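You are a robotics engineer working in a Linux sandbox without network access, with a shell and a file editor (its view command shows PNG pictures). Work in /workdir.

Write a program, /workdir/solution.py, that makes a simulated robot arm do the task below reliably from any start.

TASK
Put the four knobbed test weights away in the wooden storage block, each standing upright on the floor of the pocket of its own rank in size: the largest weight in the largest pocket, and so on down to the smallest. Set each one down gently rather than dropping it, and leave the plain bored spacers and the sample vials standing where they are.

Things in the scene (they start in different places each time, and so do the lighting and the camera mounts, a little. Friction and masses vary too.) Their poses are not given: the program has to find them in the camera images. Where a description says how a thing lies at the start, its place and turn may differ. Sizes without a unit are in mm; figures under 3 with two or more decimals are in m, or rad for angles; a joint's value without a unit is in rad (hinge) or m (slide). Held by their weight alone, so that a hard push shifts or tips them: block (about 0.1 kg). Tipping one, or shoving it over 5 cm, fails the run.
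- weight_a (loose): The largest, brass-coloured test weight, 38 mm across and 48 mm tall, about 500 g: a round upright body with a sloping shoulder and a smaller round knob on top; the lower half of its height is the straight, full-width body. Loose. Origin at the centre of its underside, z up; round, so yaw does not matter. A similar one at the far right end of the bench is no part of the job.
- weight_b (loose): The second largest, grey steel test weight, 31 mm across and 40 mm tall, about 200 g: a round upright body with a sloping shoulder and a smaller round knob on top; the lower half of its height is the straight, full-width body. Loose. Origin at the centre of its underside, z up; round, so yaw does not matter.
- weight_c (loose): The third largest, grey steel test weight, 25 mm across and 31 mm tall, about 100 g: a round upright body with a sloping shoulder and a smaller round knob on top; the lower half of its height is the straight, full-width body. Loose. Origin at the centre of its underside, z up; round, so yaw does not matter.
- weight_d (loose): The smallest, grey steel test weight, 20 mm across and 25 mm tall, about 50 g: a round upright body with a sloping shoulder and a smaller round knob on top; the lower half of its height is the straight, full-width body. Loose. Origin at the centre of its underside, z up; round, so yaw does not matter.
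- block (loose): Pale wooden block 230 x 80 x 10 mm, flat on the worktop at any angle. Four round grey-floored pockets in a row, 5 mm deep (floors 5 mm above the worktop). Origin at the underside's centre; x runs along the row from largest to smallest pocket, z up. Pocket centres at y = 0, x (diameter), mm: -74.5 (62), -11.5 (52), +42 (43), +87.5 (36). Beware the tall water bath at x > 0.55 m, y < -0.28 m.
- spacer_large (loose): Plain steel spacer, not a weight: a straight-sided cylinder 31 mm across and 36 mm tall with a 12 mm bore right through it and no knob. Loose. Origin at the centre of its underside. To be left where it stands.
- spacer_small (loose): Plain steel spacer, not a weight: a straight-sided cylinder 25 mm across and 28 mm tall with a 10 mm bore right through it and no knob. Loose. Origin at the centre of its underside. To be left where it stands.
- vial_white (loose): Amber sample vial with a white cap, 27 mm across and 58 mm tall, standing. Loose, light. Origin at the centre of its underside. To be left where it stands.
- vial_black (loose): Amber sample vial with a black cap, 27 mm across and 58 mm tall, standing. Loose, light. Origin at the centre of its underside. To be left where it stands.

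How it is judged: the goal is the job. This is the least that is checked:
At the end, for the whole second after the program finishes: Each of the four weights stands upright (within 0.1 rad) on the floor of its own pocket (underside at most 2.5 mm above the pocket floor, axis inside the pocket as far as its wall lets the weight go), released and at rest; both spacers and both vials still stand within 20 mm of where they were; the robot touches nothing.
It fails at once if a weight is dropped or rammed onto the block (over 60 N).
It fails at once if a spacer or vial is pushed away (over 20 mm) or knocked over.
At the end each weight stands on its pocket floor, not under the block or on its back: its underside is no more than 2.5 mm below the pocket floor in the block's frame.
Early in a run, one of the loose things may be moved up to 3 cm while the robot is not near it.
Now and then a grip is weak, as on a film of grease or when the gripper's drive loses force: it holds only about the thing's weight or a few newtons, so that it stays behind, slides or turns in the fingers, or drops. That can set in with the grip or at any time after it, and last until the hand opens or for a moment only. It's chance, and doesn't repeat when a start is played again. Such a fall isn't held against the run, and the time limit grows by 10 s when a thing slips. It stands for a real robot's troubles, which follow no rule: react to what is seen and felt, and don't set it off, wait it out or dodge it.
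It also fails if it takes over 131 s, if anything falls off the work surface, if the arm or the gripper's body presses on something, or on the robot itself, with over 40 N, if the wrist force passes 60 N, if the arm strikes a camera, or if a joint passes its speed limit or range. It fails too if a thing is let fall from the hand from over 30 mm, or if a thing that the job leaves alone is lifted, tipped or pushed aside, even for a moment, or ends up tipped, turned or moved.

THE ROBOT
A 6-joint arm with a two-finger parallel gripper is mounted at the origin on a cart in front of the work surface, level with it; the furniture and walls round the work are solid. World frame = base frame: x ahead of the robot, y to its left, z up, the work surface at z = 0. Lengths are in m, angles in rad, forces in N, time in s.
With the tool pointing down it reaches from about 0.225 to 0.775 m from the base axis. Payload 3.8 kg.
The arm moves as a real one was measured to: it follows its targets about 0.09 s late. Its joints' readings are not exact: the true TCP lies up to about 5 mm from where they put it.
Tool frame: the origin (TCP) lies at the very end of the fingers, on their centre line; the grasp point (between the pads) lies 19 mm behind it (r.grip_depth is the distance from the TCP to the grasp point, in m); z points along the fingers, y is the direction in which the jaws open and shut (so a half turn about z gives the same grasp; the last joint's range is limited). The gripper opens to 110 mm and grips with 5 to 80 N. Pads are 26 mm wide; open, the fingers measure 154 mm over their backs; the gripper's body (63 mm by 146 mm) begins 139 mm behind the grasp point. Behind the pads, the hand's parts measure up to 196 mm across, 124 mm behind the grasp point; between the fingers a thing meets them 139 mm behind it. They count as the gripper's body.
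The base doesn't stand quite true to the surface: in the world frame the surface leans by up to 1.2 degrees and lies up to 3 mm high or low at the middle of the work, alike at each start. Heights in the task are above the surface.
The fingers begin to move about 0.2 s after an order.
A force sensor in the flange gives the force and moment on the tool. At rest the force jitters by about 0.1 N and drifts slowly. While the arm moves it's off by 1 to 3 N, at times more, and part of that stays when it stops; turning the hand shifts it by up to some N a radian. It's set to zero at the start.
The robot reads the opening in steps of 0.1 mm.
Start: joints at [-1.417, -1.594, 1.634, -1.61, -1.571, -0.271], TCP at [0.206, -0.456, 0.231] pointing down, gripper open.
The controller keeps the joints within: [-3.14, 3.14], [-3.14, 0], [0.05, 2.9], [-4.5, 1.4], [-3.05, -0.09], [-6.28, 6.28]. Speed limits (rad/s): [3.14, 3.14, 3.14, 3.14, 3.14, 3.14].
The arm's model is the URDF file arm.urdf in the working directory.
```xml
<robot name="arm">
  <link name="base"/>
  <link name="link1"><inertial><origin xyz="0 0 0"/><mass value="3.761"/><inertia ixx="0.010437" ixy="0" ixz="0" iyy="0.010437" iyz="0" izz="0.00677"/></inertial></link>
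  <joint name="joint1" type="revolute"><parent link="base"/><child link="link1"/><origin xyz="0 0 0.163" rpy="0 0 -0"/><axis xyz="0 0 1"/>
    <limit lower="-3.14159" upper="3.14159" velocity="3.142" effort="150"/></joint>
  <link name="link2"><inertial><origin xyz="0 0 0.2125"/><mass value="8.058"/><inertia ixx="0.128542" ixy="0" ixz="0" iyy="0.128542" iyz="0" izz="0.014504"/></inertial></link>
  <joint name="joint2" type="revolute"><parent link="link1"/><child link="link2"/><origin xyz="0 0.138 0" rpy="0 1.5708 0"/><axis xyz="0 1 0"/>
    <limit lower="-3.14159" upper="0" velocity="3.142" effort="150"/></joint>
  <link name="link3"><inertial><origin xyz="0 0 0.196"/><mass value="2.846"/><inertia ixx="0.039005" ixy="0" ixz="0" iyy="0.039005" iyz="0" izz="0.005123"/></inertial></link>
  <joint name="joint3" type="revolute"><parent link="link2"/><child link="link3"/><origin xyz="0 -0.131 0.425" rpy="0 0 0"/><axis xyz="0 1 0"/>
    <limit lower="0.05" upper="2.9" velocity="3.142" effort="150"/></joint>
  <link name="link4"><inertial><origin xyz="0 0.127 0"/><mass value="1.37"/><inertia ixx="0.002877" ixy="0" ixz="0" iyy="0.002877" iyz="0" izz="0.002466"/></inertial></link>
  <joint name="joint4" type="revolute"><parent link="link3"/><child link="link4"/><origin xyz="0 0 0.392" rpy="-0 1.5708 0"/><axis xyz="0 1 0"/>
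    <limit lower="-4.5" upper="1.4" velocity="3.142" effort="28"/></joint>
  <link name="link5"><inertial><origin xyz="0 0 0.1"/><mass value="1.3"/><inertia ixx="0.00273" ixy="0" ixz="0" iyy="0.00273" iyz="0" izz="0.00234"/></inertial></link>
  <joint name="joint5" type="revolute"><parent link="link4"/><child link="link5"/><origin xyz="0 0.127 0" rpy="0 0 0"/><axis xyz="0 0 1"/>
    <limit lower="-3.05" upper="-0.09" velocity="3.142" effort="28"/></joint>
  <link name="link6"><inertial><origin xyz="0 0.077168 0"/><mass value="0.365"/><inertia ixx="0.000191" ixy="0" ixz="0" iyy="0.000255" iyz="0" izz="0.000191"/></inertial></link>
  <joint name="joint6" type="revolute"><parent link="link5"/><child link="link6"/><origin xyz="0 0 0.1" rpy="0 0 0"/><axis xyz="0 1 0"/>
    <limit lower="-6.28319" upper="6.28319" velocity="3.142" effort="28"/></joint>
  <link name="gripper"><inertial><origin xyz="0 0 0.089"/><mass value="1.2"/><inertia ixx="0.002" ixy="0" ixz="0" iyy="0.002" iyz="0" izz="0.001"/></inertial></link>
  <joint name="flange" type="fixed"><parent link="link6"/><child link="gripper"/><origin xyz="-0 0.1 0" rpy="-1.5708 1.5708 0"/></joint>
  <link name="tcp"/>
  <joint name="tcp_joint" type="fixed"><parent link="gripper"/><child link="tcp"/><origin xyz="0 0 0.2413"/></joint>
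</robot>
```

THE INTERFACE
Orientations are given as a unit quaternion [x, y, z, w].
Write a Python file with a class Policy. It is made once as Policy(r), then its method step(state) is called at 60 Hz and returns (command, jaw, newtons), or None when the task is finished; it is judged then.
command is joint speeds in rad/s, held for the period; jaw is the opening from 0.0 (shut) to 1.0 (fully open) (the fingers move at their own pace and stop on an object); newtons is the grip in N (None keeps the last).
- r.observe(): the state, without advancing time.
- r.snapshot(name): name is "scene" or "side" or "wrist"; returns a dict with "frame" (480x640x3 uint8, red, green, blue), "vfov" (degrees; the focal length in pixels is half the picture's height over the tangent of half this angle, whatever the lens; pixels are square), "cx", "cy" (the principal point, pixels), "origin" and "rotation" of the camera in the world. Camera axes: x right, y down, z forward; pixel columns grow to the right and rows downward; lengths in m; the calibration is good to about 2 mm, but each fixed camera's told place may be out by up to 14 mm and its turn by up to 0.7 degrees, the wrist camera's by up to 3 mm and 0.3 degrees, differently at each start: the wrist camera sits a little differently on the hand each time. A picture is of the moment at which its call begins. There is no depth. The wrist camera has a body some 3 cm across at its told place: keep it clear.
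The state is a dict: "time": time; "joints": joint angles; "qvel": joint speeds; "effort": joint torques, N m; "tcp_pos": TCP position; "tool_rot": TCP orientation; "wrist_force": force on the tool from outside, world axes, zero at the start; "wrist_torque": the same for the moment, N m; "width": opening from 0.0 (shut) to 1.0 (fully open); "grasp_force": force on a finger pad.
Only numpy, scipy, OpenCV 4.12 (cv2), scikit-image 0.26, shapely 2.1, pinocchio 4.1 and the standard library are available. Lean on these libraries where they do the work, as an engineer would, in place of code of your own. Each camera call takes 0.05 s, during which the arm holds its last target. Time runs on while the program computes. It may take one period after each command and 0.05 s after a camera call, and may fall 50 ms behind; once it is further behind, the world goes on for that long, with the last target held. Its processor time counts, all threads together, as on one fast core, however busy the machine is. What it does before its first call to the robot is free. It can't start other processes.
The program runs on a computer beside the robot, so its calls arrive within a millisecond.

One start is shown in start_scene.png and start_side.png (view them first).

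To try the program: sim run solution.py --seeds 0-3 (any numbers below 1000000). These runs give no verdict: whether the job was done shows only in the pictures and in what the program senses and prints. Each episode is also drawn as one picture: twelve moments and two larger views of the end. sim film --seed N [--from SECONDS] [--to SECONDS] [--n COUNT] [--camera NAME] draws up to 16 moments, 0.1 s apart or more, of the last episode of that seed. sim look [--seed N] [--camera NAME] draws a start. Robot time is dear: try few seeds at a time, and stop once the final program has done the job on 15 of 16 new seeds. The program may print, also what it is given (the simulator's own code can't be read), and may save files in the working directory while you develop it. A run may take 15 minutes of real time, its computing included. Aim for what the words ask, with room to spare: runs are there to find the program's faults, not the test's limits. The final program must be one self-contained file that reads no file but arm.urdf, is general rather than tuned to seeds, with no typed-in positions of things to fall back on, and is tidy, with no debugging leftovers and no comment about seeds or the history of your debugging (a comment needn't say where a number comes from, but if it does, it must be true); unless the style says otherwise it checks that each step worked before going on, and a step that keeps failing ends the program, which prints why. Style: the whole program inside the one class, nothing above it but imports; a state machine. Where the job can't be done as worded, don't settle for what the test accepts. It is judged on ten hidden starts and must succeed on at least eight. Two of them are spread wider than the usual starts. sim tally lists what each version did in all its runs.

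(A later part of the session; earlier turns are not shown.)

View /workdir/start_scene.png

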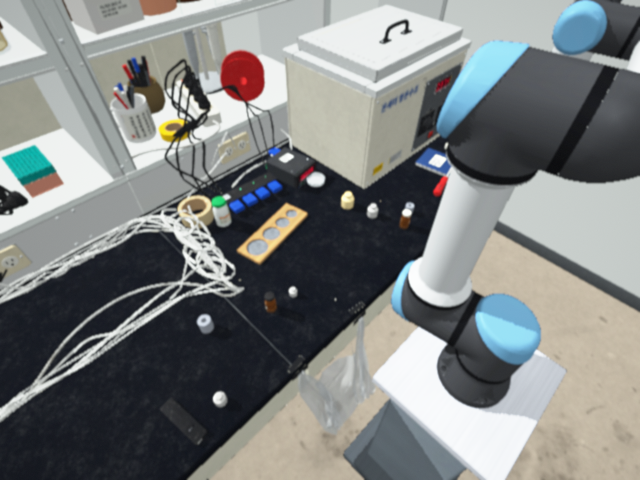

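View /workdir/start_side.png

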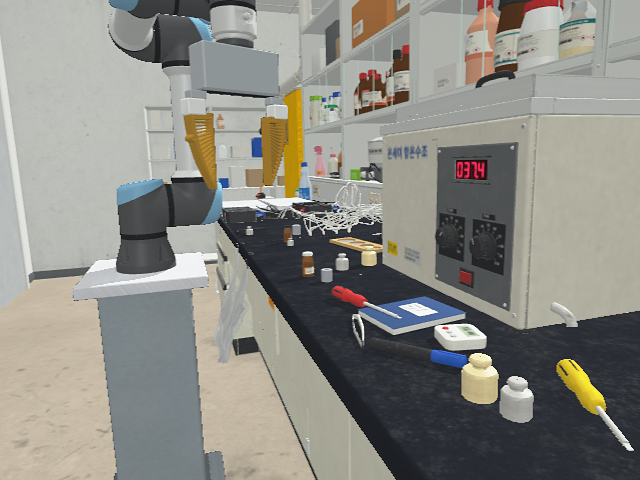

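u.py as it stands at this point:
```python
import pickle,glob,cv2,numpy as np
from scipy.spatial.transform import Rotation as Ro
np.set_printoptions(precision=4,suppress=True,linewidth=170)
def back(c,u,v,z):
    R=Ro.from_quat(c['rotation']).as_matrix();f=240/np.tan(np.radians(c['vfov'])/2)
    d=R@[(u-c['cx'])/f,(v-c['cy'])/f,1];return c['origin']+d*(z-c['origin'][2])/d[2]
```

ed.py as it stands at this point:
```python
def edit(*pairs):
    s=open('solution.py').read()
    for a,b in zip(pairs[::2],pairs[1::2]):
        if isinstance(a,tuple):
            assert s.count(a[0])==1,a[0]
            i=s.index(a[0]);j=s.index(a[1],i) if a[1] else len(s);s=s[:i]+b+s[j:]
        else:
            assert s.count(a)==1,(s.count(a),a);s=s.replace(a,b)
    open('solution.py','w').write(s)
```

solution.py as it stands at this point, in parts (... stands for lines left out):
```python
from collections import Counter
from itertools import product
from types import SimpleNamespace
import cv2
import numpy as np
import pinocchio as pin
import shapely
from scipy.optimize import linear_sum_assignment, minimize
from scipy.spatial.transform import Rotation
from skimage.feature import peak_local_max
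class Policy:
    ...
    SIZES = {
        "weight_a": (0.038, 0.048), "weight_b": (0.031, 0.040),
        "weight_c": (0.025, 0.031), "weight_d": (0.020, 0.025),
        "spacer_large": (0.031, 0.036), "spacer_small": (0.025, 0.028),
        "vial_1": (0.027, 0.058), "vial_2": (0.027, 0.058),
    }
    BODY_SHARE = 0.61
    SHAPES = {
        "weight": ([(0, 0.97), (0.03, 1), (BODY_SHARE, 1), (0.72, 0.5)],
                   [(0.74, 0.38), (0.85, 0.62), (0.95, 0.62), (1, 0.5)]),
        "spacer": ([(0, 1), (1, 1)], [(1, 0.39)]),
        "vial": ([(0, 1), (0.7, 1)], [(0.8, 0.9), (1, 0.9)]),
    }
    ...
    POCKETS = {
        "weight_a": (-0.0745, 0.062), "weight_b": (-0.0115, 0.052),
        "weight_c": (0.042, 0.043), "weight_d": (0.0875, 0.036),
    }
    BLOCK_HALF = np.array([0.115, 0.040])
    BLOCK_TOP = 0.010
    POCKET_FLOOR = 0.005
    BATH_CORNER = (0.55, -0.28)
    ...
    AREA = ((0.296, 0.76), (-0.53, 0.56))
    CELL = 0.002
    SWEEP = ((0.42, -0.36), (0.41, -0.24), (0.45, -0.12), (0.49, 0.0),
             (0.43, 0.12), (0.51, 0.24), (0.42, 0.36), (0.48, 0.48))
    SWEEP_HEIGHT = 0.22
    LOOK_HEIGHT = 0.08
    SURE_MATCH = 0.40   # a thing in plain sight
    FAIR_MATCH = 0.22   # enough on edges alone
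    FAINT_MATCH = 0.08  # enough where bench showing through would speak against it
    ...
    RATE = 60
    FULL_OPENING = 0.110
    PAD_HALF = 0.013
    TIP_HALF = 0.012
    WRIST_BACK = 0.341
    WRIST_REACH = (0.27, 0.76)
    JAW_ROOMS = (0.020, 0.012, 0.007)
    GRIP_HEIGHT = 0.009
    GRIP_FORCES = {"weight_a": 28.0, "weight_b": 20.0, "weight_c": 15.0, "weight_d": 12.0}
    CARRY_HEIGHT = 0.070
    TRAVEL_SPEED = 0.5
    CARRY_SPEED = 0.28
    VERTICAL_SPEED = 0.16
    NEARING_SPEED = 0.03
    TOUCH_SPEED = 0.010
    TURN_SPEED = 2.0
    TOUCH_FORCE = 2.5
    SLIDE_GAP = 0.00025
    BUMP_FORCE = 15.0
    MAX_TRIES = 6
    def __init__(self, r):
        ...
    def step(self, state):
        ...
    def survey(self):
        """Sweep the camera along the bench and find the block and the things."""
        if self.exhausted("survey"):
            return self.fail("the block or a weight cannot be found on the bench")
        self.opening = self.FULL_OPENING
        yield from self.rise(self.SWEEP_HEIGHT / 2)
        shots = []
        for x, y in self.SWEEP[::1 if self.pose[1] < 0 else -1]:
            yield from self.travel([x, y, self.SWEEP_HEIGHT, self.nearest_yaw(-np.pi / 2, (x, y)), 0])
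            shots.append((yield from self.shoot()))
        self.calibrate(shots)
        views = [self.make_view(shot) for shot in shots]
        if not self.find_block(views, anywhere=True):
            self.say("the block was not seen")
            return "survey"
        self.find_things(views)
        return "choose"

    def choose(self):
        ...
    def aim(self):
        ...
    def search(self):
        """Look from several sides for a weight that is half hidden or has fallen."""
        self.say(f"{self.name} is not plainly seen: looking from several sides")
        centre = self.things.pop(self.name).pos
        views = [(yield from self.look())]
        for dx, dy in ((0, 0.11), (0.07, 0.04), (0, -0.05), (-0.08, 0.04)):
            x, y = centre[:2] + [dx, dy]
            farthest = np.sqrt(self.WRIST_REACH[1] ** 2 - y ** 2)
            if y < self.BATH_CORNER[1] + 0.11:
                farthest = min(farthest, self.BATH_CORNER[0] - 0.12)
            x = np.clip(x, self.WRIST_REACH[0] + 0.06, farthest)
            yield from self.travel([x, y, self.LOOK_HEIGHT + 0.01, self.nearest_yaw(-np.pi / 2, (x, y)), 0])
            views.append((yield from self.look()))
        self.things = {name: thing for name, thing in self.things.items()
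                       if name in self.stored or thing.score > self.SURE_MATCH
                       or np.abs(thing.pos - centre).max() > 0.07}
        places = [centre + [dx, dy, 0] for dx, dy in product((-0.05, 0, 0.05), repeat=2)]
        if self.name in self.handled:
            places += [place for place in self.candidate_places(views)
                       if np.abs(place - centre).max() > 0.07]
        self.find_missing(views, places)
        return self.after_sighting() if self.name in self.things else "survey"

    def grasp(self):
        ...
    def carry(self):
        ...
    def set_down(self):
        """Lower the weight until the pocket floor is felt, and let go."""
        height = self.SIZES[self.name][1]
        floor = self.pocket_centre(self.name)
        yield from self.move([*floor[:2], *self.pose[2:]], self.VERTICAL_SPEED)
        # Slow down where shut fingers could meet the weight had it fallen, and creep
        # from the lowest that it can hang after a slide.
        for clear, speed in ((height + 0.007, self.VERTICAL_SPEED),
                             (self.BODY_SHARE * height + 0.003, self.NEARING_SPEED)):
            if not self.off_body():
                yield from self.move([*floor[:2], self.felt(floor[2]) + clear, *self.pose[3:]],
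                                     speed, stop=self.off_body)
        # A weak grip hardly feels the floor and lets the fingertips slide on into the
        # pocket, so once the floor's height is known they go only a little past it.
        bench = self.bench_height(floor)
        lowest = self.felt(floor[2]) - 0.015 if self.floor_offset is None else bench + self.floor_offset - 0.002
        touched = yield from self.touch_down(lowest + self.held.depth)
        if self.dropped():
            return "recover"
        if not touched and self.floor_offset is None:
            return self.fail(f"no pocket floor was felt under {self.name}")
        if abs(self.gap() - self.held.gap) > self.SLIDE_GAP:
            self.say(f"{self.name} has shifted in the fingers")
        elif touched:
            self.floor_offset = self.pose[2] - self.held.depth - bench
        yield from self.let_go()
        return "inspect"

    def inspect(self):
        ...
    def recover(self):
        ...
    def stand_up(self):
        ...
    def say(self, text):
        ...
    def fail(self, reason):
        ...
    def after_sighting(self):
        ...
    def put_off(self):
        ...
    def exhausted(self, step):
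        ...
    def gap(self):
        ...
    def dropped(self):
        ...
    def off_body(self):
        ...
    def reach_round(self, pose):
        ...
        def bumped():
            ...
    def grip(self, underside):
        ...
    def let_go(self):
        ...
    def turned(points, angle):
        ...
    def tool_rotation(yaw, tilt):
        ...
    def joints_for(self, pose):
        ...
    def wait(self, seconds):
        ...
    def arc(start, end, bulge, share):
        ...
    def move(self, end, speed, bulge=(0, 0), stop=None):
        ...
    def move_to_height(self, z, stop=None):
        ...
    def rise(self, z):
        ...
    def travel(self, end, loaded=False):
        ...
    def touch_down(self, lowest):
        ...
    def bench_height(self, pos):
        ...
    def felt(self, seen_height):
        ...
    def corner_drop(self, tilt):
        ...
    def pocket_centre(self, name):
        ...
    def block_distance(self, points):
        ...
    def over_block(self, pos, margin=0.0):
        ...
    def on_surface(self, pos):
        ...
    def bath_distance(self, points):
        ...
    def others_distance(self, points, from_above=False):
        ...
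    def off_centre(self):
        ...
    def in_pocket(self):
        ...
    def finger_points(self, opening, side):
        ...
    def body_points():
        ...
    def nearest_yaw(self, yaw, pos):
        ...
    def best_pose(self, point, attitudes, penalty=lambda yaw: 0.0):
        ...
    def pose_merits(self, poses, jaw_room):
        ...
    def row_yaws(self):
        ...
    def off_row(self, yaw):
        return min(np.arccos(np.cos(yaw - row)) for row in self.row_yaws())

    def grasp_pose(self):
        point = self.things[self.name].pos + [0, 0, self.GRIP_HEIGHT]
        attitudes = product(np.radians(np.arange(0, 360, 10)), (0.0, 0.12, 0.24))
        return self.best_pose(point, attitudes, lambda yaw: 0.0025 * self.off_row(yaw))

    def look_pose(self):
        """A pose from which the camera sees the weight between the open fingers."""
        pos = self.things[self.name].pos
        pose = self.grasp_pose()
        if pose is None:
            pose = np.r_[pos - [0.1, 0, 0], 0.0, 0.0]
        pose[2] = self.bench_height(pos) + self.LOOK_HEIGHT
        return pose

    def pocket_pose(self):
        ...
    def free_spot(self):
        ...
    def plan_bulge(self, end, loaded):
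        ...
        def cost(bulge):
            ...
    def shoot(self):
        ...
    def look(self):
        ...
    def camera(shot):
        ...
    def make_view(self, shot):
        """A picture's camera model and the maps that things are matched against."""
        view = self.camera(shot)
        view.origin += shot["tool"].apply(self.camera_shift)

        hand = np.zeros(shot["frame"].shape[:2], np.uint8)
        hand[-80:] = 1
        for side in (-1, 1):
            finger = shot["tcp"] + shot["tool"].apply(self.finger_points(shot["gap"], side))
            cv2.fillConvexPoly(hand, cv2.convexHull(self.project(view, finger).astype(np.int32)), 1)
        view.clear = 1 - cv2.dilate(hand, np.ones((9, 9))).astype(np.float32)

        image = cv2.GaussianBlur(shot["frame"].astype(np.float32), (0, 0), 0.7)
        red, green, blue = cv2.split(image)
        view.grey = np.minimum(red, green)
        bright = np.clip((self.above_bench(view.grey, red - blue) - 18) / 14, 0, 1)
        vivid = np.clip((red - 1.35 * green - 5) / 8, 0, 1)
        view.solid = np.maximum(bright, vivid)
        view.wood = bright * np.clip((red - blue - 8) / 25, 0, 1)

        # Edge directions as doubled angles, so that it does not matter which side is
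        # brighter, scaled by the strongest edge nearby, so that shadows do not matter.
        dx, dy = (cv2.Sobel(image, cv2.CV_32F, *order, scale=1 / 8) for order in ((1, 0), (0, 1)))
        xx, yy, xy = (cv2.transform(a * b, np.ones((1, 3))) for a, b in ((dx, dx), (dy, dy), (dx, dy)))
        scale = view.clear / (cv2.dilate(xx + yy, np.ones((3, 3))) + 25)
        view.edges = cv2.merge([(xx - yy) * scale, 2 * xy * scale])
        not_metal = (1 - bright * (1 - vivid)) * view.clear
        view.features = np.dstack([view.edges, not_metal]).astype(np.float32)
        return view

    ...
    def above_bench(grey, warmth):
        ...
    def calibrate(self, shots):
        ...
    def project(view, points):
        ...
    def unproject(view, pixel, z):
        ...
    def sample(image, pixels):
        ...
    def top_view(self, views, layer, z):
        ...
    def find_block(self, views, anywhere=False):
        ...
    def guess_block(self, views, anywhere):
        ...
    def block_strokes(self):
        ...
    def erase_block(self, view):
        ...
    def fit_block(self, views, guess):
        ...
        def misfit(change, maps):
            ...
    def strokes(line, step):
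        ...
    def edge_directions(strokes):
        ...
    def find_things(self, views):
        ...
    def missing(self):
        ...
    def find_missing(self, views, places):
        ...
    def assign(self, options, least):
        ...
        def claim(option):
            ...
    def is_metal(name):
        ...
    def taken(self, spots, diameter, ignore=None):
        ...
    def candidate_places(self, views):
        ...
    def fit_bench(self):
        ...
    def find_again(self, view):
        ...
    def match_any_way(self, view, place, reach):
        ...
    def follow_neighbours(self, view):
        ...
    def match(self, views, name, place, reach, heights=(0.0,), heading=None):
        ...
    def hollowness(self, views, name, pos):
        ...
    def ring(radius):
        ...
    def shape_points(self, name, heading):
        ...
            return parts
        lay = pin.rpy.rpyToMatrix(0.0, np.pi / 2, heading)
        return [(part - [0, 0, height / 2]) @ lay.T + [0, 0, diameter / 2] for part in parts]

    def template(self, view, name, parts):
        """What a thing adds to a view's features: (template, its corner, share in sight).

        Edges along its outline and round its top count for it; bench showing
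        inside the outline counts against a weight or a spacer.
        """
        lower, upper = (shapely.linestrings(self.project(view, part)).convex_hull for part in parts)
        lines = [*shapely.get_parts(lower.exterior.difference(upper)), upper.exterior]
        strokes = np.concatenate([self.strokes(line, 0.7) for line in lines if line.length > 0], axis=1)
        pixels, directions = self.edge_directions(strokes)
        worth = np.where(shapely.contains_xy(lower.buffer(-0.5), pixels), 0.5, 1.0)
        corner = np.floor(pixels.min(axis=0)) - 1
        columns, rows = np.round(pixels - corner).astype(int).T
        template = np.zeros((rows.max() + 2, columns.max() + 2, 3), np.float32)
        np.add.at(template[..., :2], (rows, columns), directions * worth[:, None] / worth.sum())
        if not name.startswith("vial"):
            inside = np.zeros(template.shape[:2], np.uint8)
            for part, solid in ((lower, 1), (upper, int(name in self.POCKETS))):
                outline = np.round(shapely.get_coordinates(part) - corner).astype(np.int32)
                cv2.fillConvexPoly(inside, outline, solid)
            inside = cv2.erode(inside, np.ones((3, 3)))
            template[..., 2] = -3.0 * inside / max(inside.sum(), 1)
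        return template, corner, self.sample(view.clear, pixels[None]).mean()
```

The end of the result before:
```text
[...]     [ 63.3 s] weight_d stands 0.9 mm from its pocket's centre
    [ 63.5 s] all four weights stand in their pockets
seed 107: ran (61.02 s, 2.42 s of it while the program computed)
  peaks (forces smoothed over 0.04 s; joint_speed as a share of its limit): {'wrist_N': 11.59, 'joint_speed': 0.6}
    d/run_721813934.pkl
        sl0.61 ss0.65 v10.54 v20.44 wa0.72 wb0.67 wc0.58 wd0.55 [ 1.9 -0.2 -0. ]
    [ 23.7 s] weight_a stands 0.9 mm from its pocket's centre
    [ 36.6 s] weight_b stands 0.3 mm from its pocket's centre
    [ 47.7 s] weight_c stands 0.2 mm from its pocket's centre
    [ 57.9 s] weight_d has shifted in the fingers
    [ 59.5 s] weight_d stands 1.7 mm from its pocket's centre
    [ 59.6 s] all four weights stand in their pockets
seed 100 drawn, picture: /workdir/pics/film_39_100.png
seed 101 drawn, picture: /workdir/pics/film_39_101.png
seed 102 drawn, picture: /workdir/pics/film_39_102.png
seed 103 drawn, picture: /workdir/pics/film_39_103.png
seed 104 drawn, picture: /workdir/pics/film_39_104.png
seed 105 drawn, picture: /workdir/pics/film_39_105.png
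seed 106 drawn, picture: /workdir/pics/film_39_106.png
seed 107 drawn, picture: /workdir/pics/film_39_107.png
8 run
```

```bash
cd /workdir; export OMP_NUM_THREADS=1; cat > audit.py <<'E'
from u import *
import sys,itertools,re
T=open(sys.argv[1]).read()
for seed,f in zip(re.findall(r'seed (\d+): ',T),re.findall(r'd/run_\d+.pkl',T)):
    S,L=pickle.load(open(f,'rb'));o=[]
    for k,g in itertools.groupby(L,lambda l:l['state'] in('carry','set_down')):
        g=list(g)
        if not k: continue
        if g[-1]['state']=='carry': o.append('LOST(z%.0f)'%(1e3*[l for l in g if l['width']>.03][-1]['tcp_pos'][2]));continue
        h=[l for l in g if l['state']=='set_down'];i=int(np.argmin([l['tcp_pos'][2] for l in h]));z=h[i]['tcp_pos'][2]
        up=[l for l in h[i:] if l['tcp_pos'][2]>z+.002]
        o.append('[gap %.1f>%.1f z%.1f padUp%.1f]'%(g[0]['width']*110,min(l['width'] for l in g)*110,z*1e3,max([l['grasp_force'] for l in up]+[0])))
    print(seed,*o)
E
python3 audit.py l3.txt; python3 off.py d/run_588393559.pkl d/run_696366704.pkl d/run_588395370.pkl d/run_138012630.pkl >/dev/null
cat > ends.py <<'E'
import sys,cv2,numpy as np
I=[cv2.putText(cv2.resize(cv2.imread(f)[675:,:600],(480,360)),f[-10:-4],(5,350),0,.7,(0,255,0),2) for f in sys.argv[1:]]
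I+=[I[0]*0]*(-len(I)%4);cv2.imwrite('m2.png',np.vstack([np.hstack(I[i:i+4]) for i in range(0,len(I),4)]))
E
python3 ends.py pics/film_39_*
```

View /workdir/m.png

View /workdir/m2.png

```text
100 [gap 34.5>34.5 z10.2 padUp0.0] [gap 27.5>27.5 z11.5 padUp0.0] [gap 21.5>21.5 z10.9 padUp0.0] [gap 16.3>14.8 z9.8 padUp0.0]
101 [gap 34.6>34.6 z11.7 padUp0.0] [gap 27.7>27.7 z11.2 padUp0.0] [gap 21.5>21.5 z10.8 padUp0.0] [gap 16.4>16.4 z10.4 padUp0.0]
102 [gap 34.4>34.4 z11.8 padUp0.0] [gap 27.6>27.6 z11.2 padUp0.0] [gap 21.5>21.5 z10.7 padUp0.0] [gap 16.3>16.3 z10.2 padUp0.0]
103 [gap 34.4>33.2 z13.0 padUp0.0] [gap 26.7>26.7 z10.8 padUp0.0] [gap 20.2>20.2 z11.2 padUp0.0] LOST(z26) [gap 14.8>14.8 z11.5 padUp0.0]
104 LOST(z53) [gap 33.4>33.1 z14.1 padUp0.0] [gap 26.6>26.6 z11.3 padUp0.0] [gap 20.2>20.2 z11.2 padUp0.0] [gap 14.8>14.8 z11.4 padUp0.0]
105 LOST(z47) [gap 33.5>33.5 z12.9 padUp0.0] [gap 26.6>26.6 z12.0 padUp0.0] [gap 20.2>20.2 z11.3 padUp0.0] [gap 14.8>14.8 z10.8 padUp0.0]
106 [gap 34.6>34.6 z12.4 padUp0.0] [gap 27.7>27.7 z11.6 padUp0.0] [gap 21.3>21.3 z11.6 padUp0.0] [gap 16.3>16.3 z10.3 padUp0.0]
107 [gap 34.5>34.5 z11.9 padUp0.0] [gap 27.6>27.6 z12.9 padUp0.0] [gap 21.5>21.5 z12.3 padUp0.0] [gap 14.7>14.6 z11.1 padUp0.0]
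```

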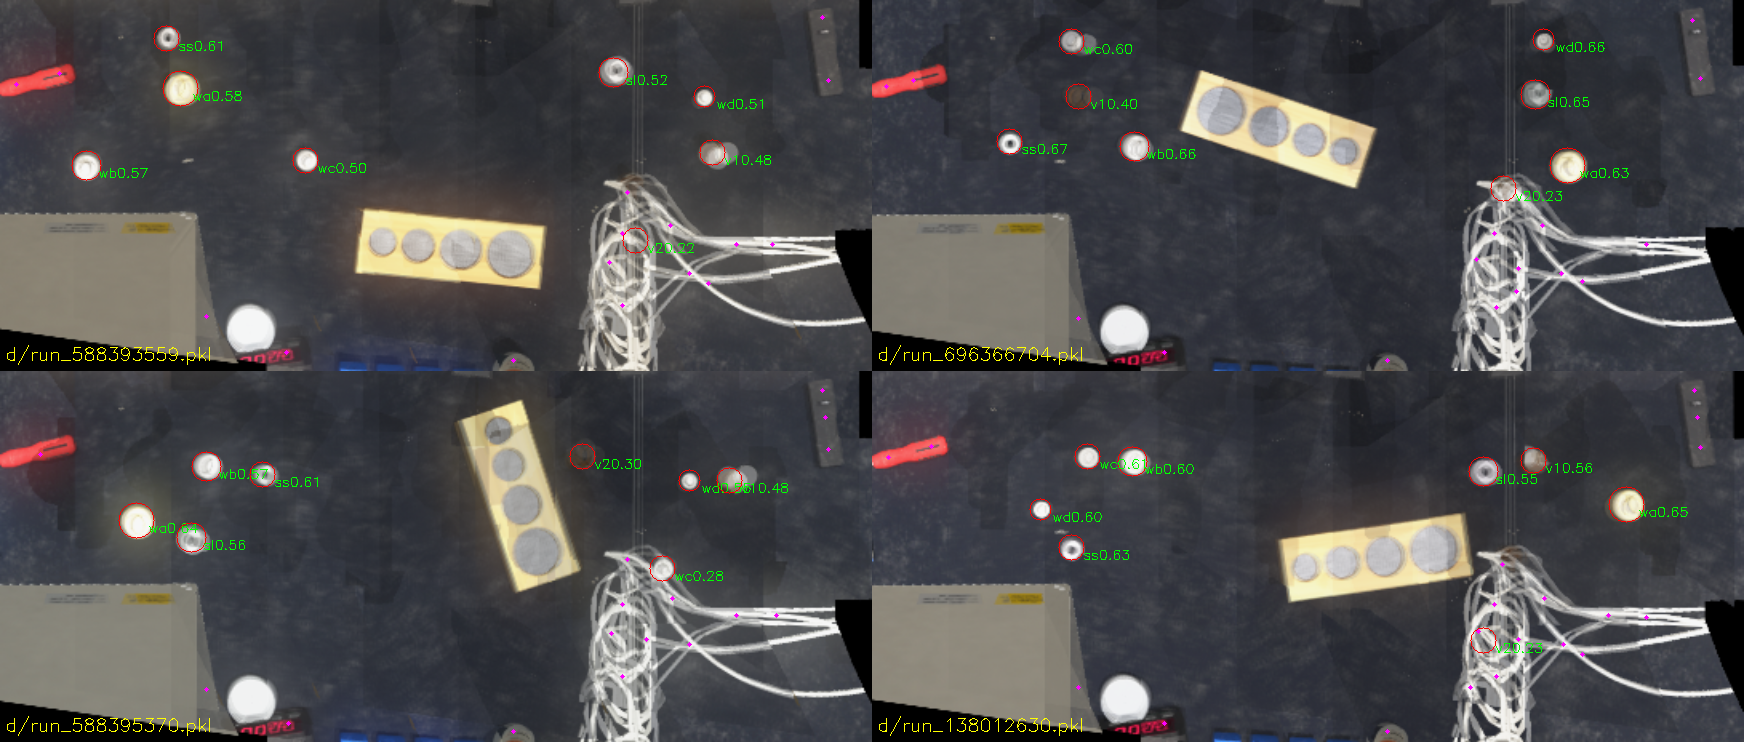

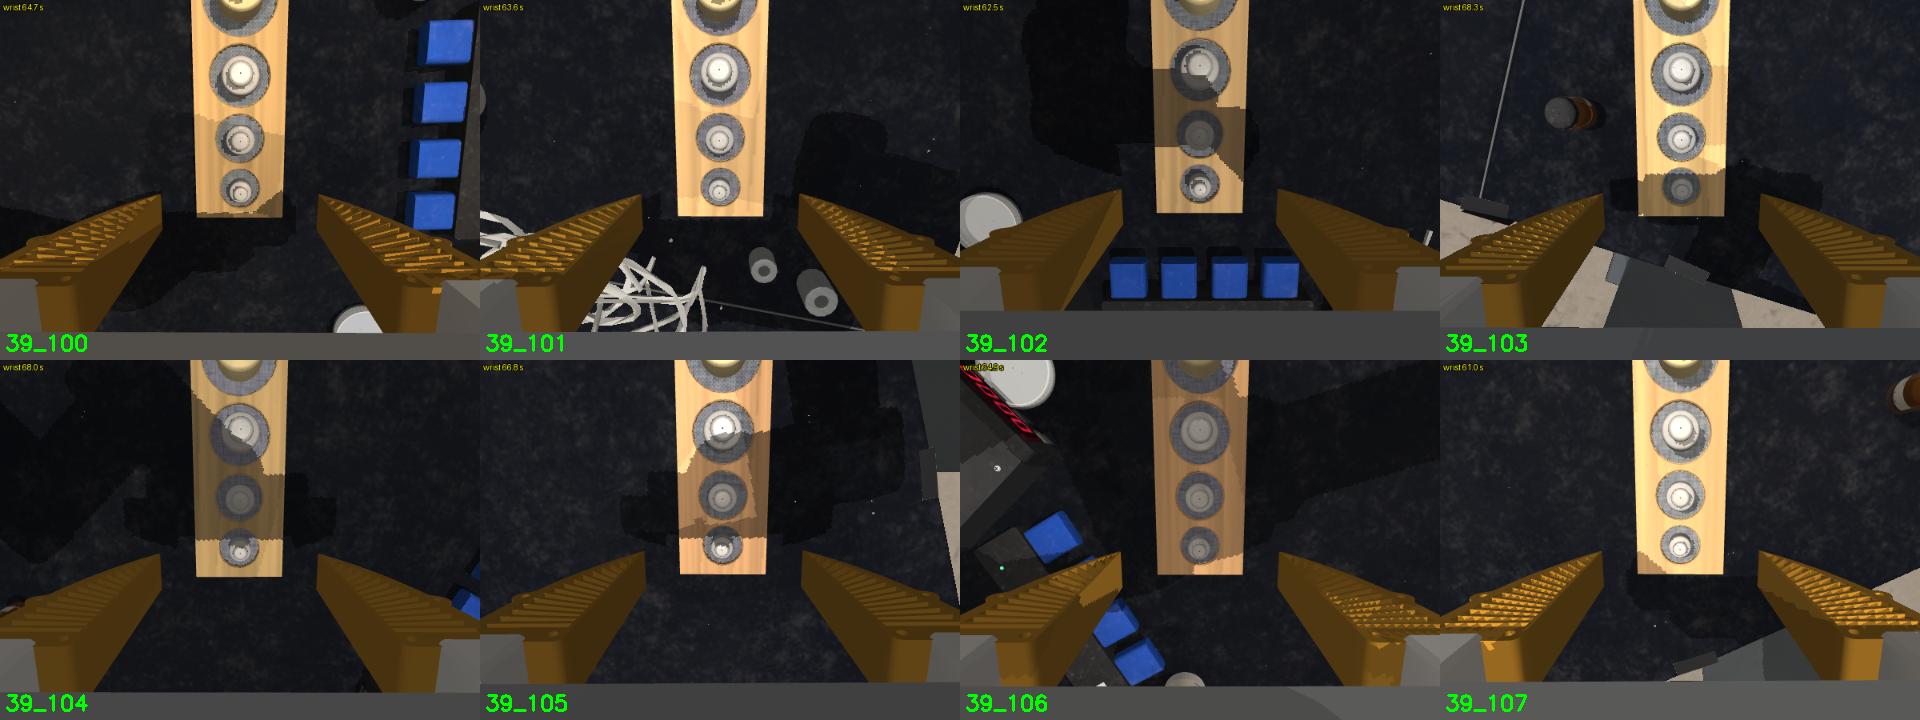

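```bash
cd /workdir; export OMP_NUM_THREADS=1; python3 - <<'E'
from ed import edit
edit("        view.features = np.dstack([view.edges, not_metal])","        amber = vivid * np.clip((green - blue - 4) / 6, 0, 1) * view.clear\n        view.features = np.dstack([view.edges, not_metal, amber])",
"columns.max() + 2, 3)","columns.max() + 2, 4)",
'''        Edges along its outline and round its top count for it; bench showing
        inside the outline counts against a weight or a spacer.
''','''        Edges along its outline and round its top count for it. Inside the outline,
        bench counts against a weight or a spacer, and amber counts for a vial.
''',
('        if not name.startswith("vial"):\n            inside',"        return template, corner"),
'''        inside = np.zeros(template.shape[:2], np.uint8)
        for part, counted in ((lower, 1), (upper, int(name in self.POCKETS))):
            outline = np.round(shapely.get_coordinates(part) - corner).astype(np.int32)
            cv2.fillConvexPoly(inside, outline, counted)
        inside = cv2.erode(inside, np.ones((3, 3)))
        colour_worth = [-3.0, 0.0] if self.is_metal(name) else [0.0, 0.5]
        template[..., 2:] = inside[..., None] / max(inside.sum(), 1) * colour_worth
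''',
("            farthest = np.sqrt(","            views.append((yield from self.look()))\n        self.things = {"),
'''            back = self.BATH_CORNER[0] if y < self.BATH_CORNER[1] + 0.11 else self.AREA[0][1]
            farthest = min(back - 0.11, np.sqrt(self.WRIST_REACH[1] ** 2 - y ** 2))
            x = np.clip(x, self.WRIST_REACH[0] + 0.06, farthest)
            yield from self.travel(self.viewpoint(x, y, self.LOOK_HEIGHT + 0.01))
''',
"[x, y, self.SWEEP_HEIGHT, self.nearest_yaw(-np.pi / 2, (x, y)), 0]","self.viewpoint(x, y, self.SWEEP_HEIGHT)",
"    def look_pose(self",'''    def viewpoint(self, x, y, z):
        """A pose with the picture's long side across the bench."""
        return [x, y, z, self.nearest_yaw(-np.pi / 2, (x, y)), 0.0]

    def look_pose(self''',
'''        lowest = self.felt(floor[2]) - 0.015 if self.floor_offset is None else bench + self.floor_offset - 0.002
''','''        if self.floor_offset is None:
            lowest = self.felt(floor[2]) - 0.015
        else:
            lowest = bench + self.floor_offset - 0.002
''')
E
python3 off.py d/run_588393559.pkl d/run_696366704.pkl d/run_588395370.pkl d/run_138012630.pkl d/cab41.pkl d/cab49.pkl >/dev/null; grep -c "touch False" l3.txt; awk 'length>110' solution.py; sed -n 1,480p solution.py
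```

View /workdir/m.png

```text
0
from collections import Counter
from itertools import product
from types import SimpleNamespace

import cv2
import numpy as np
import pinocchio as pin
import shapely
from scipy.optimize import linear_sum_assignment, minimize
from scipy.spatial.transform import Rotation
from skimage.feature import peak_local_max


class Policy:
    """Puts four test weights into the pockets of their block.

    A state machine: each state is a generator that yields one joint target
    per period and returns the name of the next state.

        survey -> choose -> aim -> grasp -> carry -> set_down -> inspect -> choose ... -> done

    A weight that is not plainly seen leads to search, one that slips to
    recover, one found on its side to stand_up, and a step that keeps failing
    to failed. Things are found by matching their outlines to edges in wrist
    camera pictures, heights by touch.

    A hand pose is (x, y, z, yaw, tilt): the TCP, the heading of the hand's
    camera side, and how far the hand leans over to that side.
    """

    # The things: (diameter, height), and their shapes as convex parts made of
    # rings at (share of the height, share of the radius).
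    SIZES = {
        "weight_a": (0.038, 0.048), "weight_b": (0.031, 0.040),
        "weight_c": (0.025, 0.031), "weight_d": (0.020, 0.025),
        "spacer_large": (0.031, 0.036), "spacer_small": (0.025, 0.028),
        "vial_1": (0.027, 0.058), "vial_2": (0.027, 0.058),
    }
    BODY_SHARE = 0.61
    SHAPES = {
        "weight": ([(0, 0.97), (0.03, 1), (BODY_SHARE, 1), (0.72, 0.5)],
                   [(0.74, 0.38), (0.85, 0.62), (0.95, 0.62), (1, 0.5)]),
        "spacer": ([(0, 1), (1, 1)], [(1, 0.39)]),
        "vial": ([(0, 1), (0.7, 1)], [(0.8, 0.9), (1, 0.9)]),
    }
    # Each weight's pocket: (place along the block, diameter).
    POCKETS = {
        "weight_a": (-0.0745, 0.062), "weight_b": (-0.0115, 0.052),
        "weight_c": (0.042, 0.043), "weight_d": (0.0875, 0.036),
    }
    BLOCK_HALF = np.array([0.115, 0.040])
    BLOCK_TOP = 0.010
    POCKET_FLOOR = 0.005
    BATH_CORNER = (0.55, -0.28)

    # Seeing.
    AREA = ((0.296, 0.76), (-0.53, 0.56))
    CELL = 0.002
    SWEEP = ((0.42, -0.36), (0.41, -0.24), (0.45, -0.12), (0.49, 0.0),
             (0.43, 0.12), (0.51, 0.24), (0.42, 0.36), (0.48, 0.48))
    SWEEP_HEIGHT = 0.22
    LOOK_HEIGHT = 0.08
    SURE_MATCH = 0.40   # a thing in plain sight
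    FAIR_MATCH = 0.22   # enough on edges alone
    FAINT_MATCH = 0.08  # enough where bench showing through would speak against it

    # The hand and its motion.
    RATE = 60
    FULL_OPENING = 0.110
    PAD_HALF = 0.013
    TIP_HALF = 0.012
    WRIST_BACK = 0.341
    WRIST_REACH = (0.27, 0.76)
    JAW_ROOMS = (0.020, 0.012, 0.007)
    GRIP_HEIGHT = 0.009
    GRIP_FORCES = {"weight_a": 28.0, "weight_b": 20.0, "weight_c": 15.0, "weight_d": 12.0}
    CARRY_HEIGHT = 0.070
    TRAVEL_SPEED = 0.5
    CARRY_SPEED = 0.28
    VERTICAL_SPEED = 0.16
    NEARING_SPEED = 0.03
    TOUCH_SPEED = 0.010
    TURN_SPEED = 2.0
    TOUCH_FORCE = 2.5
    SLIDE_GAP = 0.00025
    BUMP_FORCE = 15.0
    MAX_TRIES = 6

    def __init__(self, r):
        cv2.setNumThreads(1)
        self.model = pin.buildModelFromUrdf("arm.urdf")
        self.data = self.model.createData()
        self.tcp = self.model.getFrameId("tcp")
        self.robot = r
        self.sensed = r.observe()
        self.target = np.array(self.sensed["joints"])
        tool_x = Rotation.from_quat(self.sensed["tool_rot"]).as_matrix()[:, 0]
        self.pose = np.r_[self.sensed["tcp_pos"], np.arctan2(-tool_x[1], -tool_x[0]), 0.0]
        self.opening = self.FULL_OPENING
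        self.jaw_room = self.JAW_ROOMS[0]

        self.camera_shift = np.zeros(3)  # true less told camera place, tool frame
        self.bench = np.zeros(3)         # the bench as seen: z = (x, y, 1) . bench
        self.felt_offset = None          # the bench as felt, less the bench as seen
        self.floor_offset = None         # a pocket floor as felt, above the bench as seen
        self.block = None                # (x, y, z, angle)
        self.things = {}                 # name -> latest match
        self.stored = set()
        self.handled = set()
        self.tries = Counter()
        self.name = None                 # the weight being worked on
        self.held = None                 # how it sits in the fingers

        self.states = {
            "survey": self.survey, "choose": self.choose, "aim": self.aim,
            "grasp": self.grasp, "carry": self.carry, "set_down": self.set_down,
            "inspect": self.inspect, "search": self.search, "recover": self.recover,
            "stand_up": self.stand_up,
        }
        self.state = "survey"
        self.activity = self.survey()

    def step(self, state):
        self.sensed = state
        if self.held is not None and not self.dropped():
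            self.held.place = np.array(state["tcp_pos"][:2])
        while self.state in self.states:
            try:
                target = next(self.activity)
            except StopIteration as end:
                self.state = end.value
                if self.state in self.states:
                    self.activity = self.states[self.state]()
                continue
            limit = 0.85 * self.model.velocityLimit
            speeds = np.clip((target - self.target) * self.RATE, -limit, limit)
            self.target = self.target + speeds / self.RATE
            return speeds, self.opening / self.FULL_OPENING, self.GRIP_FORCES.get(self.name)
        return None

    # ------------------------------------------------------------------ states

    def survey(self):
        """Sweep the camera along the bench and find the block and the things."""
        if self.exhausted("survey"):
            return self.fail("the block or a weight cannot be found on the bench")
        self.opening = self.FULL_OPENING
        yield from self.rise(self.SWEEP_HEIGHT / 2)
        shots = []
        for x, y in self.SWEEP[::1 if self.pose[1] < 0 else -1]:
            yield from self.travel(self.viewpoint(x, y, self.SWEEP_HEIGHT))
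            shots.append((yield from self.shoot()))
        self.calibrate(shots)
        views = [self.make_view(shot) for shot in shots]
        if not self.find_block(views, anywhere=True):
            self.say("the block was not seen")
            return "survey"
        self.find_things(views)
        return "choose"

    def choose(self):
        """Take the largest weight left; one that is unseen or hemmed in waits its turn."""
        yield self.target
        left = [name for name in self.POCKETS if name not in self.stored]
        if not left:
            self.say("all four weights stand in their pockets")
            return "done"
        self.name = min(left, key=lambda name: (
            name not in self.things, self.tries["room", name], name not in self.handled))
        if self.name not in self.things:
            self.say(f"{self.name} was not seen")
            return "survey"
        return "aim"

    def aim(self):
        """Look at the weight from close above: it may have moved."""
        if self.exhausted("aim"):
            return self.fail(f"{self.name} is not in its pocket after {self.MAX_TRIES} tries")
        self.opening = self.FULL_OPENING
        yield from self.travel(self.look_pose())
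        view = yield from self.look()
        if not self.find_again(view):
            return "search"
        return self.after_sighting()

    def search(self):
        """Look from several sides for a weight that is half hidden or has fallen."""
        self.say(f"{self.name} is not plainly seen: looking from several sides")
        centre = self.things.pop(self.name).pos
        views = [(yield from self.look())]
        for dx, dy in ((0, 0.11), (0.07, 0.04), (0, -0.05), (-0.08, 0.04)):
            x, y = centre[:2] + [dx, dy]
            back = self.BATH_CORNER[0] if y < self.BATH_CORNER[1] + 0.11 else self.AREA[0][1]
            farthest = min(back - 0.11, np.sqrt(self.WRIST_REACH[1] ** 2 - y ** 2))
            x = np.clip(x, self.WRIST_REACH[0] + 0.06, farthest)
            yield from self.travel(self.viewpoint(x, y, self.LOOK_HEIGHT + 0.01))
            views.append((yield from self.look()))
        self.things = {name: thing for name, thing in self.things.items()
                       if name in self.stored or thing.score > self.SURE_MATCH
                       or np.abs(thing.pos - centre).max() > 0.07}
        places = [centre + [dx, dy, 0] for dx, dy in product((-0.05, 0, 0.05), repeat=2)]
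        if self.name in self.handled:
            places += [place for place in self.candidate_places(views)
                       if np.abs(place - centre).max() > 0.07]
        self.find_missing(views, places)
        return self.after_sighting() if self.name in self.things else "survey"

    def grasp(self):
        """Feel for the surface beside the weight, then grip its body just above it."""
        pose = self.grasp_pose()
        if pose is None:
            return self.put_off()
        if not (yield from self.reach_round(pose)):
            return "recover"
        pos, touched = self.things[self.name].pos, self.pose[2]
        corner = self.corner_drop(pose[4])
        if self.over_block(pos, 0.01):
            underside = self.felt(pos[2])
        else:
            underside = touched - corner
            self.felt_offset = underside - self.bench_height(pos)
        yield from self.move_to_height(max(underside + corner + self.GRIP_HEIGHT, touched + 0.002))
        if not (yield from self.grip(underside)):
            return "recover"
        return "carry"

    def carry(self):
        """Take the weight to above its pocket and look at the block again."""
        pose = self.pocket_pose()
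        if pose is None:
            return self.fail(f"there is no room for the hand at the pocket of {self.name}")
        pose[2] += self.CARRY_HEIGHT - self.POCKET_FLOOR
        if not ((yield from self.move_to_height(self.pose[2] + self.CARRY_HEIGHT, self.dropped))
                and (yield from self.travel(pose, loaded=True))):
            return "recover"
        for _ in range(3):
            if (yield from self.look()).shows_block:
                return "set_down"
            yield from self.move_to_height(self.pose[2] + 0.03)
        return self.fail("the block is no longer where it was")

    def set_down(self):
        """Lower the weight until the pocket floor is felt, and let go."""
        height = self.SIZES[self.name][1]
        floor = self.pocket_centre(self.name)
        yield from self.move([*floor[:2], *self.pose[2:]], self.VERTICAL_SPEED)
        # Slow down where shut fingers could meet the weight had it fallen, and creep
        # from the lowest that it can hang after a slide.
        for clear, speed in ((height + 0.007, self.VERTICAL_SPEED),
                             (self.BODY_SHARE * height + 0.003, self.NEARING_SPEED)):
            if not self.off_body():
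                yield from self.move([*floor[:2], self.felt(floor[2]) + clear, *self.pose[3:]],
                                     speed, stop=self.off_body)
        # A weak grip hardly feels the floor and lets the fingertips slide on into the
        # pocket, so once the floor's height is known they go only a little past it.
        bench = self.bench_height(floor)
        if self.floor_offset is None:
            lowest = self.felt(floor[2]) - 0.015
        else:
            lowest = bench + self.floor_offset - 0.002
        touched = yield from self.touch_down(lowest + self.held.depth)
        if self.dropped():
            return "recover"
        if not touched and self.floor_offset is None:
            return self.fail(f"no pocket floor was felt under {self.name}")
        if abs(self.gap() - self.held.gap) > self.SLIDE_GAP:
            self.say(f"{self.name} has shifted in the fingers")
        elif touched:
            self.floor_offset = self.pose[2] - self.held.depth - bench
        yield from self.let_go()
        return "inspect"

    def inspect(self):
        """Check by sight that the weight stands in its pocket."""
        view = yield from self.look()
        self.things[self.name] = self.match_any_way(view, self.things[self.name].pos, 0.01)
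        if self.things[self.name].score > self.FAIR_MATCH and self.in_pocket():
            return self.after_sighting()
        self.say(f"{self.name} is not seen standing in its pocket")
        return "aim"

    def recover(self):
        """Back off from a failed grasp or a slip, to look for the weight afresh."""
        if self.held is not None:
            self.say(f"{self.name} slipped from the fingers")
            # Stored weights that it may have struck are to be looked at again.
            self.stored = {name for name in self.stored
                           if np.linalg.norm(self.things[name].pos[:2] - self.held.place) > 0.07}
        yield from self.let_go()
        return "aim"

    def stand_up(self):
        """Grip a fallen weight at a slant, swing it upright and stand it on the bench.

        Where the hand cannot lean, the weight is first laid somewhere better.
        """
        diameter, height = self.SIZES[self.name]
        thing = self.things[self.name]
        slant = np.pi / 4
        depth = max(0.35 * height, self.corner_drop(slant) + 0.001)
        point = thing.pos + self.turned([depth - height / 2, 0, diameter / 2], thing.heading)
        pose = None
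        if not self.over_block(point, 0.01):
            pose = self.best_pose(point, [(thing.heading, slant), (thing.heading + np.pi, -slant)])
        if pose is None:
            pose = self.best_pose(point, [(thing.heading, 0.0), (thing.heading + np.pi, 0.0)])
        if pose is None:
            return self.put_off()
        self.say(f"{self.name} lies on its side: {'standing it up' if pose[4] else 'moving it clear'}")
        if not (yield from self.reach_round(pose)):
            return "recover"
        yield from self.move_to_height(
            self.pose[2] + max(0.001, 0.35 * diameter - self.corner_drop(slant)))
        if not (yield from self.grip(self.pose[2] - depth)):
            return "recover"
        spot = self.free_spot()
        bench = self.felt(self.bench_height(spot))
        # Jaws along x keep the leaning hand away from the bath and from the arm.
        yaw = min((self.nearest_yaw(side * np.pi / 2, spot) for side in (-1, 1)),
                  key=lambda option: abs(option - self.pose[3]))
        above = [*spot, bench + depth + self.CARRY_HEIGHT, yaw, -pose[4]]
        if not ((yield from self.move_to_height(above[2], self.dropped))
                and (yield from self.travel(above, loaded=True))
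                and (yield from self.move_to_height(bench + height, self.dropped))
                and (yield from self.touch_down(bench - 0.01))):
            return "recover"
        yield from self.let_go()
        return "aim"

    # ------------------------------------------------------------- bookkeeping

    def say(self, text):
        print(f"[{self.sensed['time']:5.1f} s] {text}")

    def fail(self, reason):
        self.say(f"giving up: {reason}")
        return "failed"

    def after_sighting(self):
        """The state that follows from how the current weight was just seen."""
        if self.in_pocket():
            self.stored.add(self.name)
            self.say(f"{self.name} stands {1000 * self.off_centre():.1f} mm from its pocket's centre")
            return "choose"
        return "grasp" if self.things[self.name].heading is None else "stand_up"

    def put_off(self):
        """Leave a hemmed-in weight for later: the others may be what is in the way."""
        reason = f"there is no room for the hand at {self.name}"
        if self.exhausted("room"):
            return self.fail(reason)
        self.say(reason)
        return "choose"

    def exhausted(self, step):
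        self.tries[step, self.name] += 1
        return self.tries[step, self.name] > self.MAX_TRIES

    # ------------------------------------------------------------------ the hand

    def gap(self):
        return self.sensed["width"] * self.FULL_OPENING

    def dropped(self):
        return self.gap() < 0.003

    def off_body(self):
        """Whether the jaws have closed further, onto the shoulder or the knob."""
        return self.gap() < self.held.gap - 0.002

    def reach_round(self, pose):
        """Lower the open fingers round the weight until their tips touch down."""
        pos = self.things[self.name].pos
        self.opening = self.SIZES[self.name][0] + self.jaw_room
        yield from self.travel([*pose[:2], self.pose[2], *pose[3:]])
        yield from self.wait(0.15)
        bench = self.felt(self.bench_height(pos)) + self.corner_drop(pose[4])
        margin = 0.012 if self.felt_offset is None else 0.007
        if self.over_block(pos, 0.03):
            margin += self.BLOCK_TOP
        rest = np.array(self.sensed["wrist_force"])

        def bumped():
            return np.linalg.norm(self.sensed["wrist_force"] - rest) > self.BUMP_FORCE

        reached = ((yield from self.move_to_height(bench + margin, bumped))
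                   and (yield from self.touch_down(bench - 0.015)))
        if not reached:
            self.say(f"the fingers did not find the surface beside {self.name}")
        return reached

    def grip(self, underside):
        """Shut the jaws; true if they stop on something as wide as the weight."""
        self.handled.add(self.name)
        self.opening = 0.0
        yield from self.wait(0.55)
        # The pads give, so the gap reads a few millimetres less than the diameter.
        if not -0.008 < self.gap() - self.SIZES[self.name][0] < 0.003:
            self.say(f"the jaws stopped at {1000 * self.gap():.0f} mm, wrong for {self.name}")
            return False
        self.held = SimpleNamespace(gap=self.gap(), depth=self.pose[2] - underside, place=self.pose[:2])
        return True

    def let_go(self):
        """Open a little, rise clear and open wide; the weight is expected below."""
        if self.held is not None:
            pos = self.on_surface(self.held.place)
            self.things[self.name] = SimpleNamespace(name=self.name, pos=pos, heading=None, score=0.0)
            self.held = None
        diameter = self.SIZES[self.name][0]
        # Fingertips spread inside a pocket would jam in it and lift the block.
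        over_block = self.over_block(self.pose)
        self.opening = diameter + (0.18 * diameter if over_block and self.opening == 0 else self.jaw_room)
        yield from self.wait(0.45)
        if over_block and self.sensed["grasp_force"] > 1.0:
            self.opening = diameter
            yield from self.wait(0.4)
        yield from self.rise(self.bench_height(self.pose) + self.LOOK_HEIGHT)
        self.opening = self.FULL_OPENING
        yield from self.wait(0.3)

    # -------------------------------------------------------------------- motion

    @staticmethod
    def turned(points, angle):
        return Rotation.from_euler("z", angle).apply(points)

    @staticmethod
    def tool_rotation(yaw, tilt):
        return pin.rpy.rpyToMatrix(0.0, np.pi + tilt, yaw)

    def joints_for(self, pose):
        """Make pose the commanded pose and solve for its joint angles."""
        self.pose = np.array(pose, float)
        rotation = self.tool_rotation(*self.pose[3:])
        joints = self.target.copy()
        for _ in range(3):
            jacobian = pin.computeFrameJacobian(
                self.model, self.data, joints, self.tcp, pin.LOCAL_WORLD_ALIGNED)
            pin.framesForwardKinematics(self.model, self.data, joints)
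            frame = self.data.oMf[self.tcp]
            error = np.r_[self.pose[:3] - frame.translation, pin.log3(rotation @ frame.rotation.T)]
            joints += np.linalg.solve(jacobian, error)
        return np.clip(joints, self.model.lowerPositionLimit + 0.02,
                       self.model.upperPositionLimit - 0.02)

    def wait(self, seconds):
        for _ in range(round(seconds * self.RATE)):
            yield self.target

    @staticmethod
    def arc(start, end, bulge, share):
        """The pose a share of the way from start to end, bowed aside by bulge (x, y)."""
        return start + share * (end - start) + 4 * share * (1 - share) * np.r_[bulge, 0, 0, 0]

    def move(self, end, speed, bulge=(0, 0), stop=None):
        """Move smoothly to a pose; brake and return false if stop() comes true."""
        start, end = self.pose, np.array(end, float)
        path = self.arc(start, end, bulge, np.linspace(0, 1, 12)[:, None])
        length = np.linalg.norm(np.diff(path[:, :3], axis=0), axis=1).sum()
        swing = np.arctan2(end[1], end[0]) - np.arctan2(start[1], start[0])
        turn = max(abs(end[3] - start[3] - swing), 1.5 * abs(end[4] - start[4]))
        turn *= 1 + 0.4 * max(abs(start[4]), abs(end[4]))
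        seconds = max(np.pi / 2 * max(length / speed, turn / self.TURN_SPEED),
                      1.8 * np.sqrt(length), 0.7 * np.sqrt(turn), 0.15)
        phase, pace, stopping = 0.0, 1.0, False
        while phase < 1 and pace > 0:
            stopping = stopping or (stop is not None and stop())
            pace -= 0.125 * stopping
            phase = min(1.0, phase + pace / (seconds * self.RATE))
            yield self.joints_for(self.arc(start, end, bulge, (1 - np.cos(np.pi * phase)) / 2))
        return not stopping

    def move_to_height(self, z, stop=None):
        end = [*self.pose[:2], z, *self.pose[3:]]
        return (yield from self.move(end, self.VERTICAL_SPEED, stop=stop))

    def rise(self, z):
        if self.pose[2] < z:
            yield from self.move_to_height(z)
```

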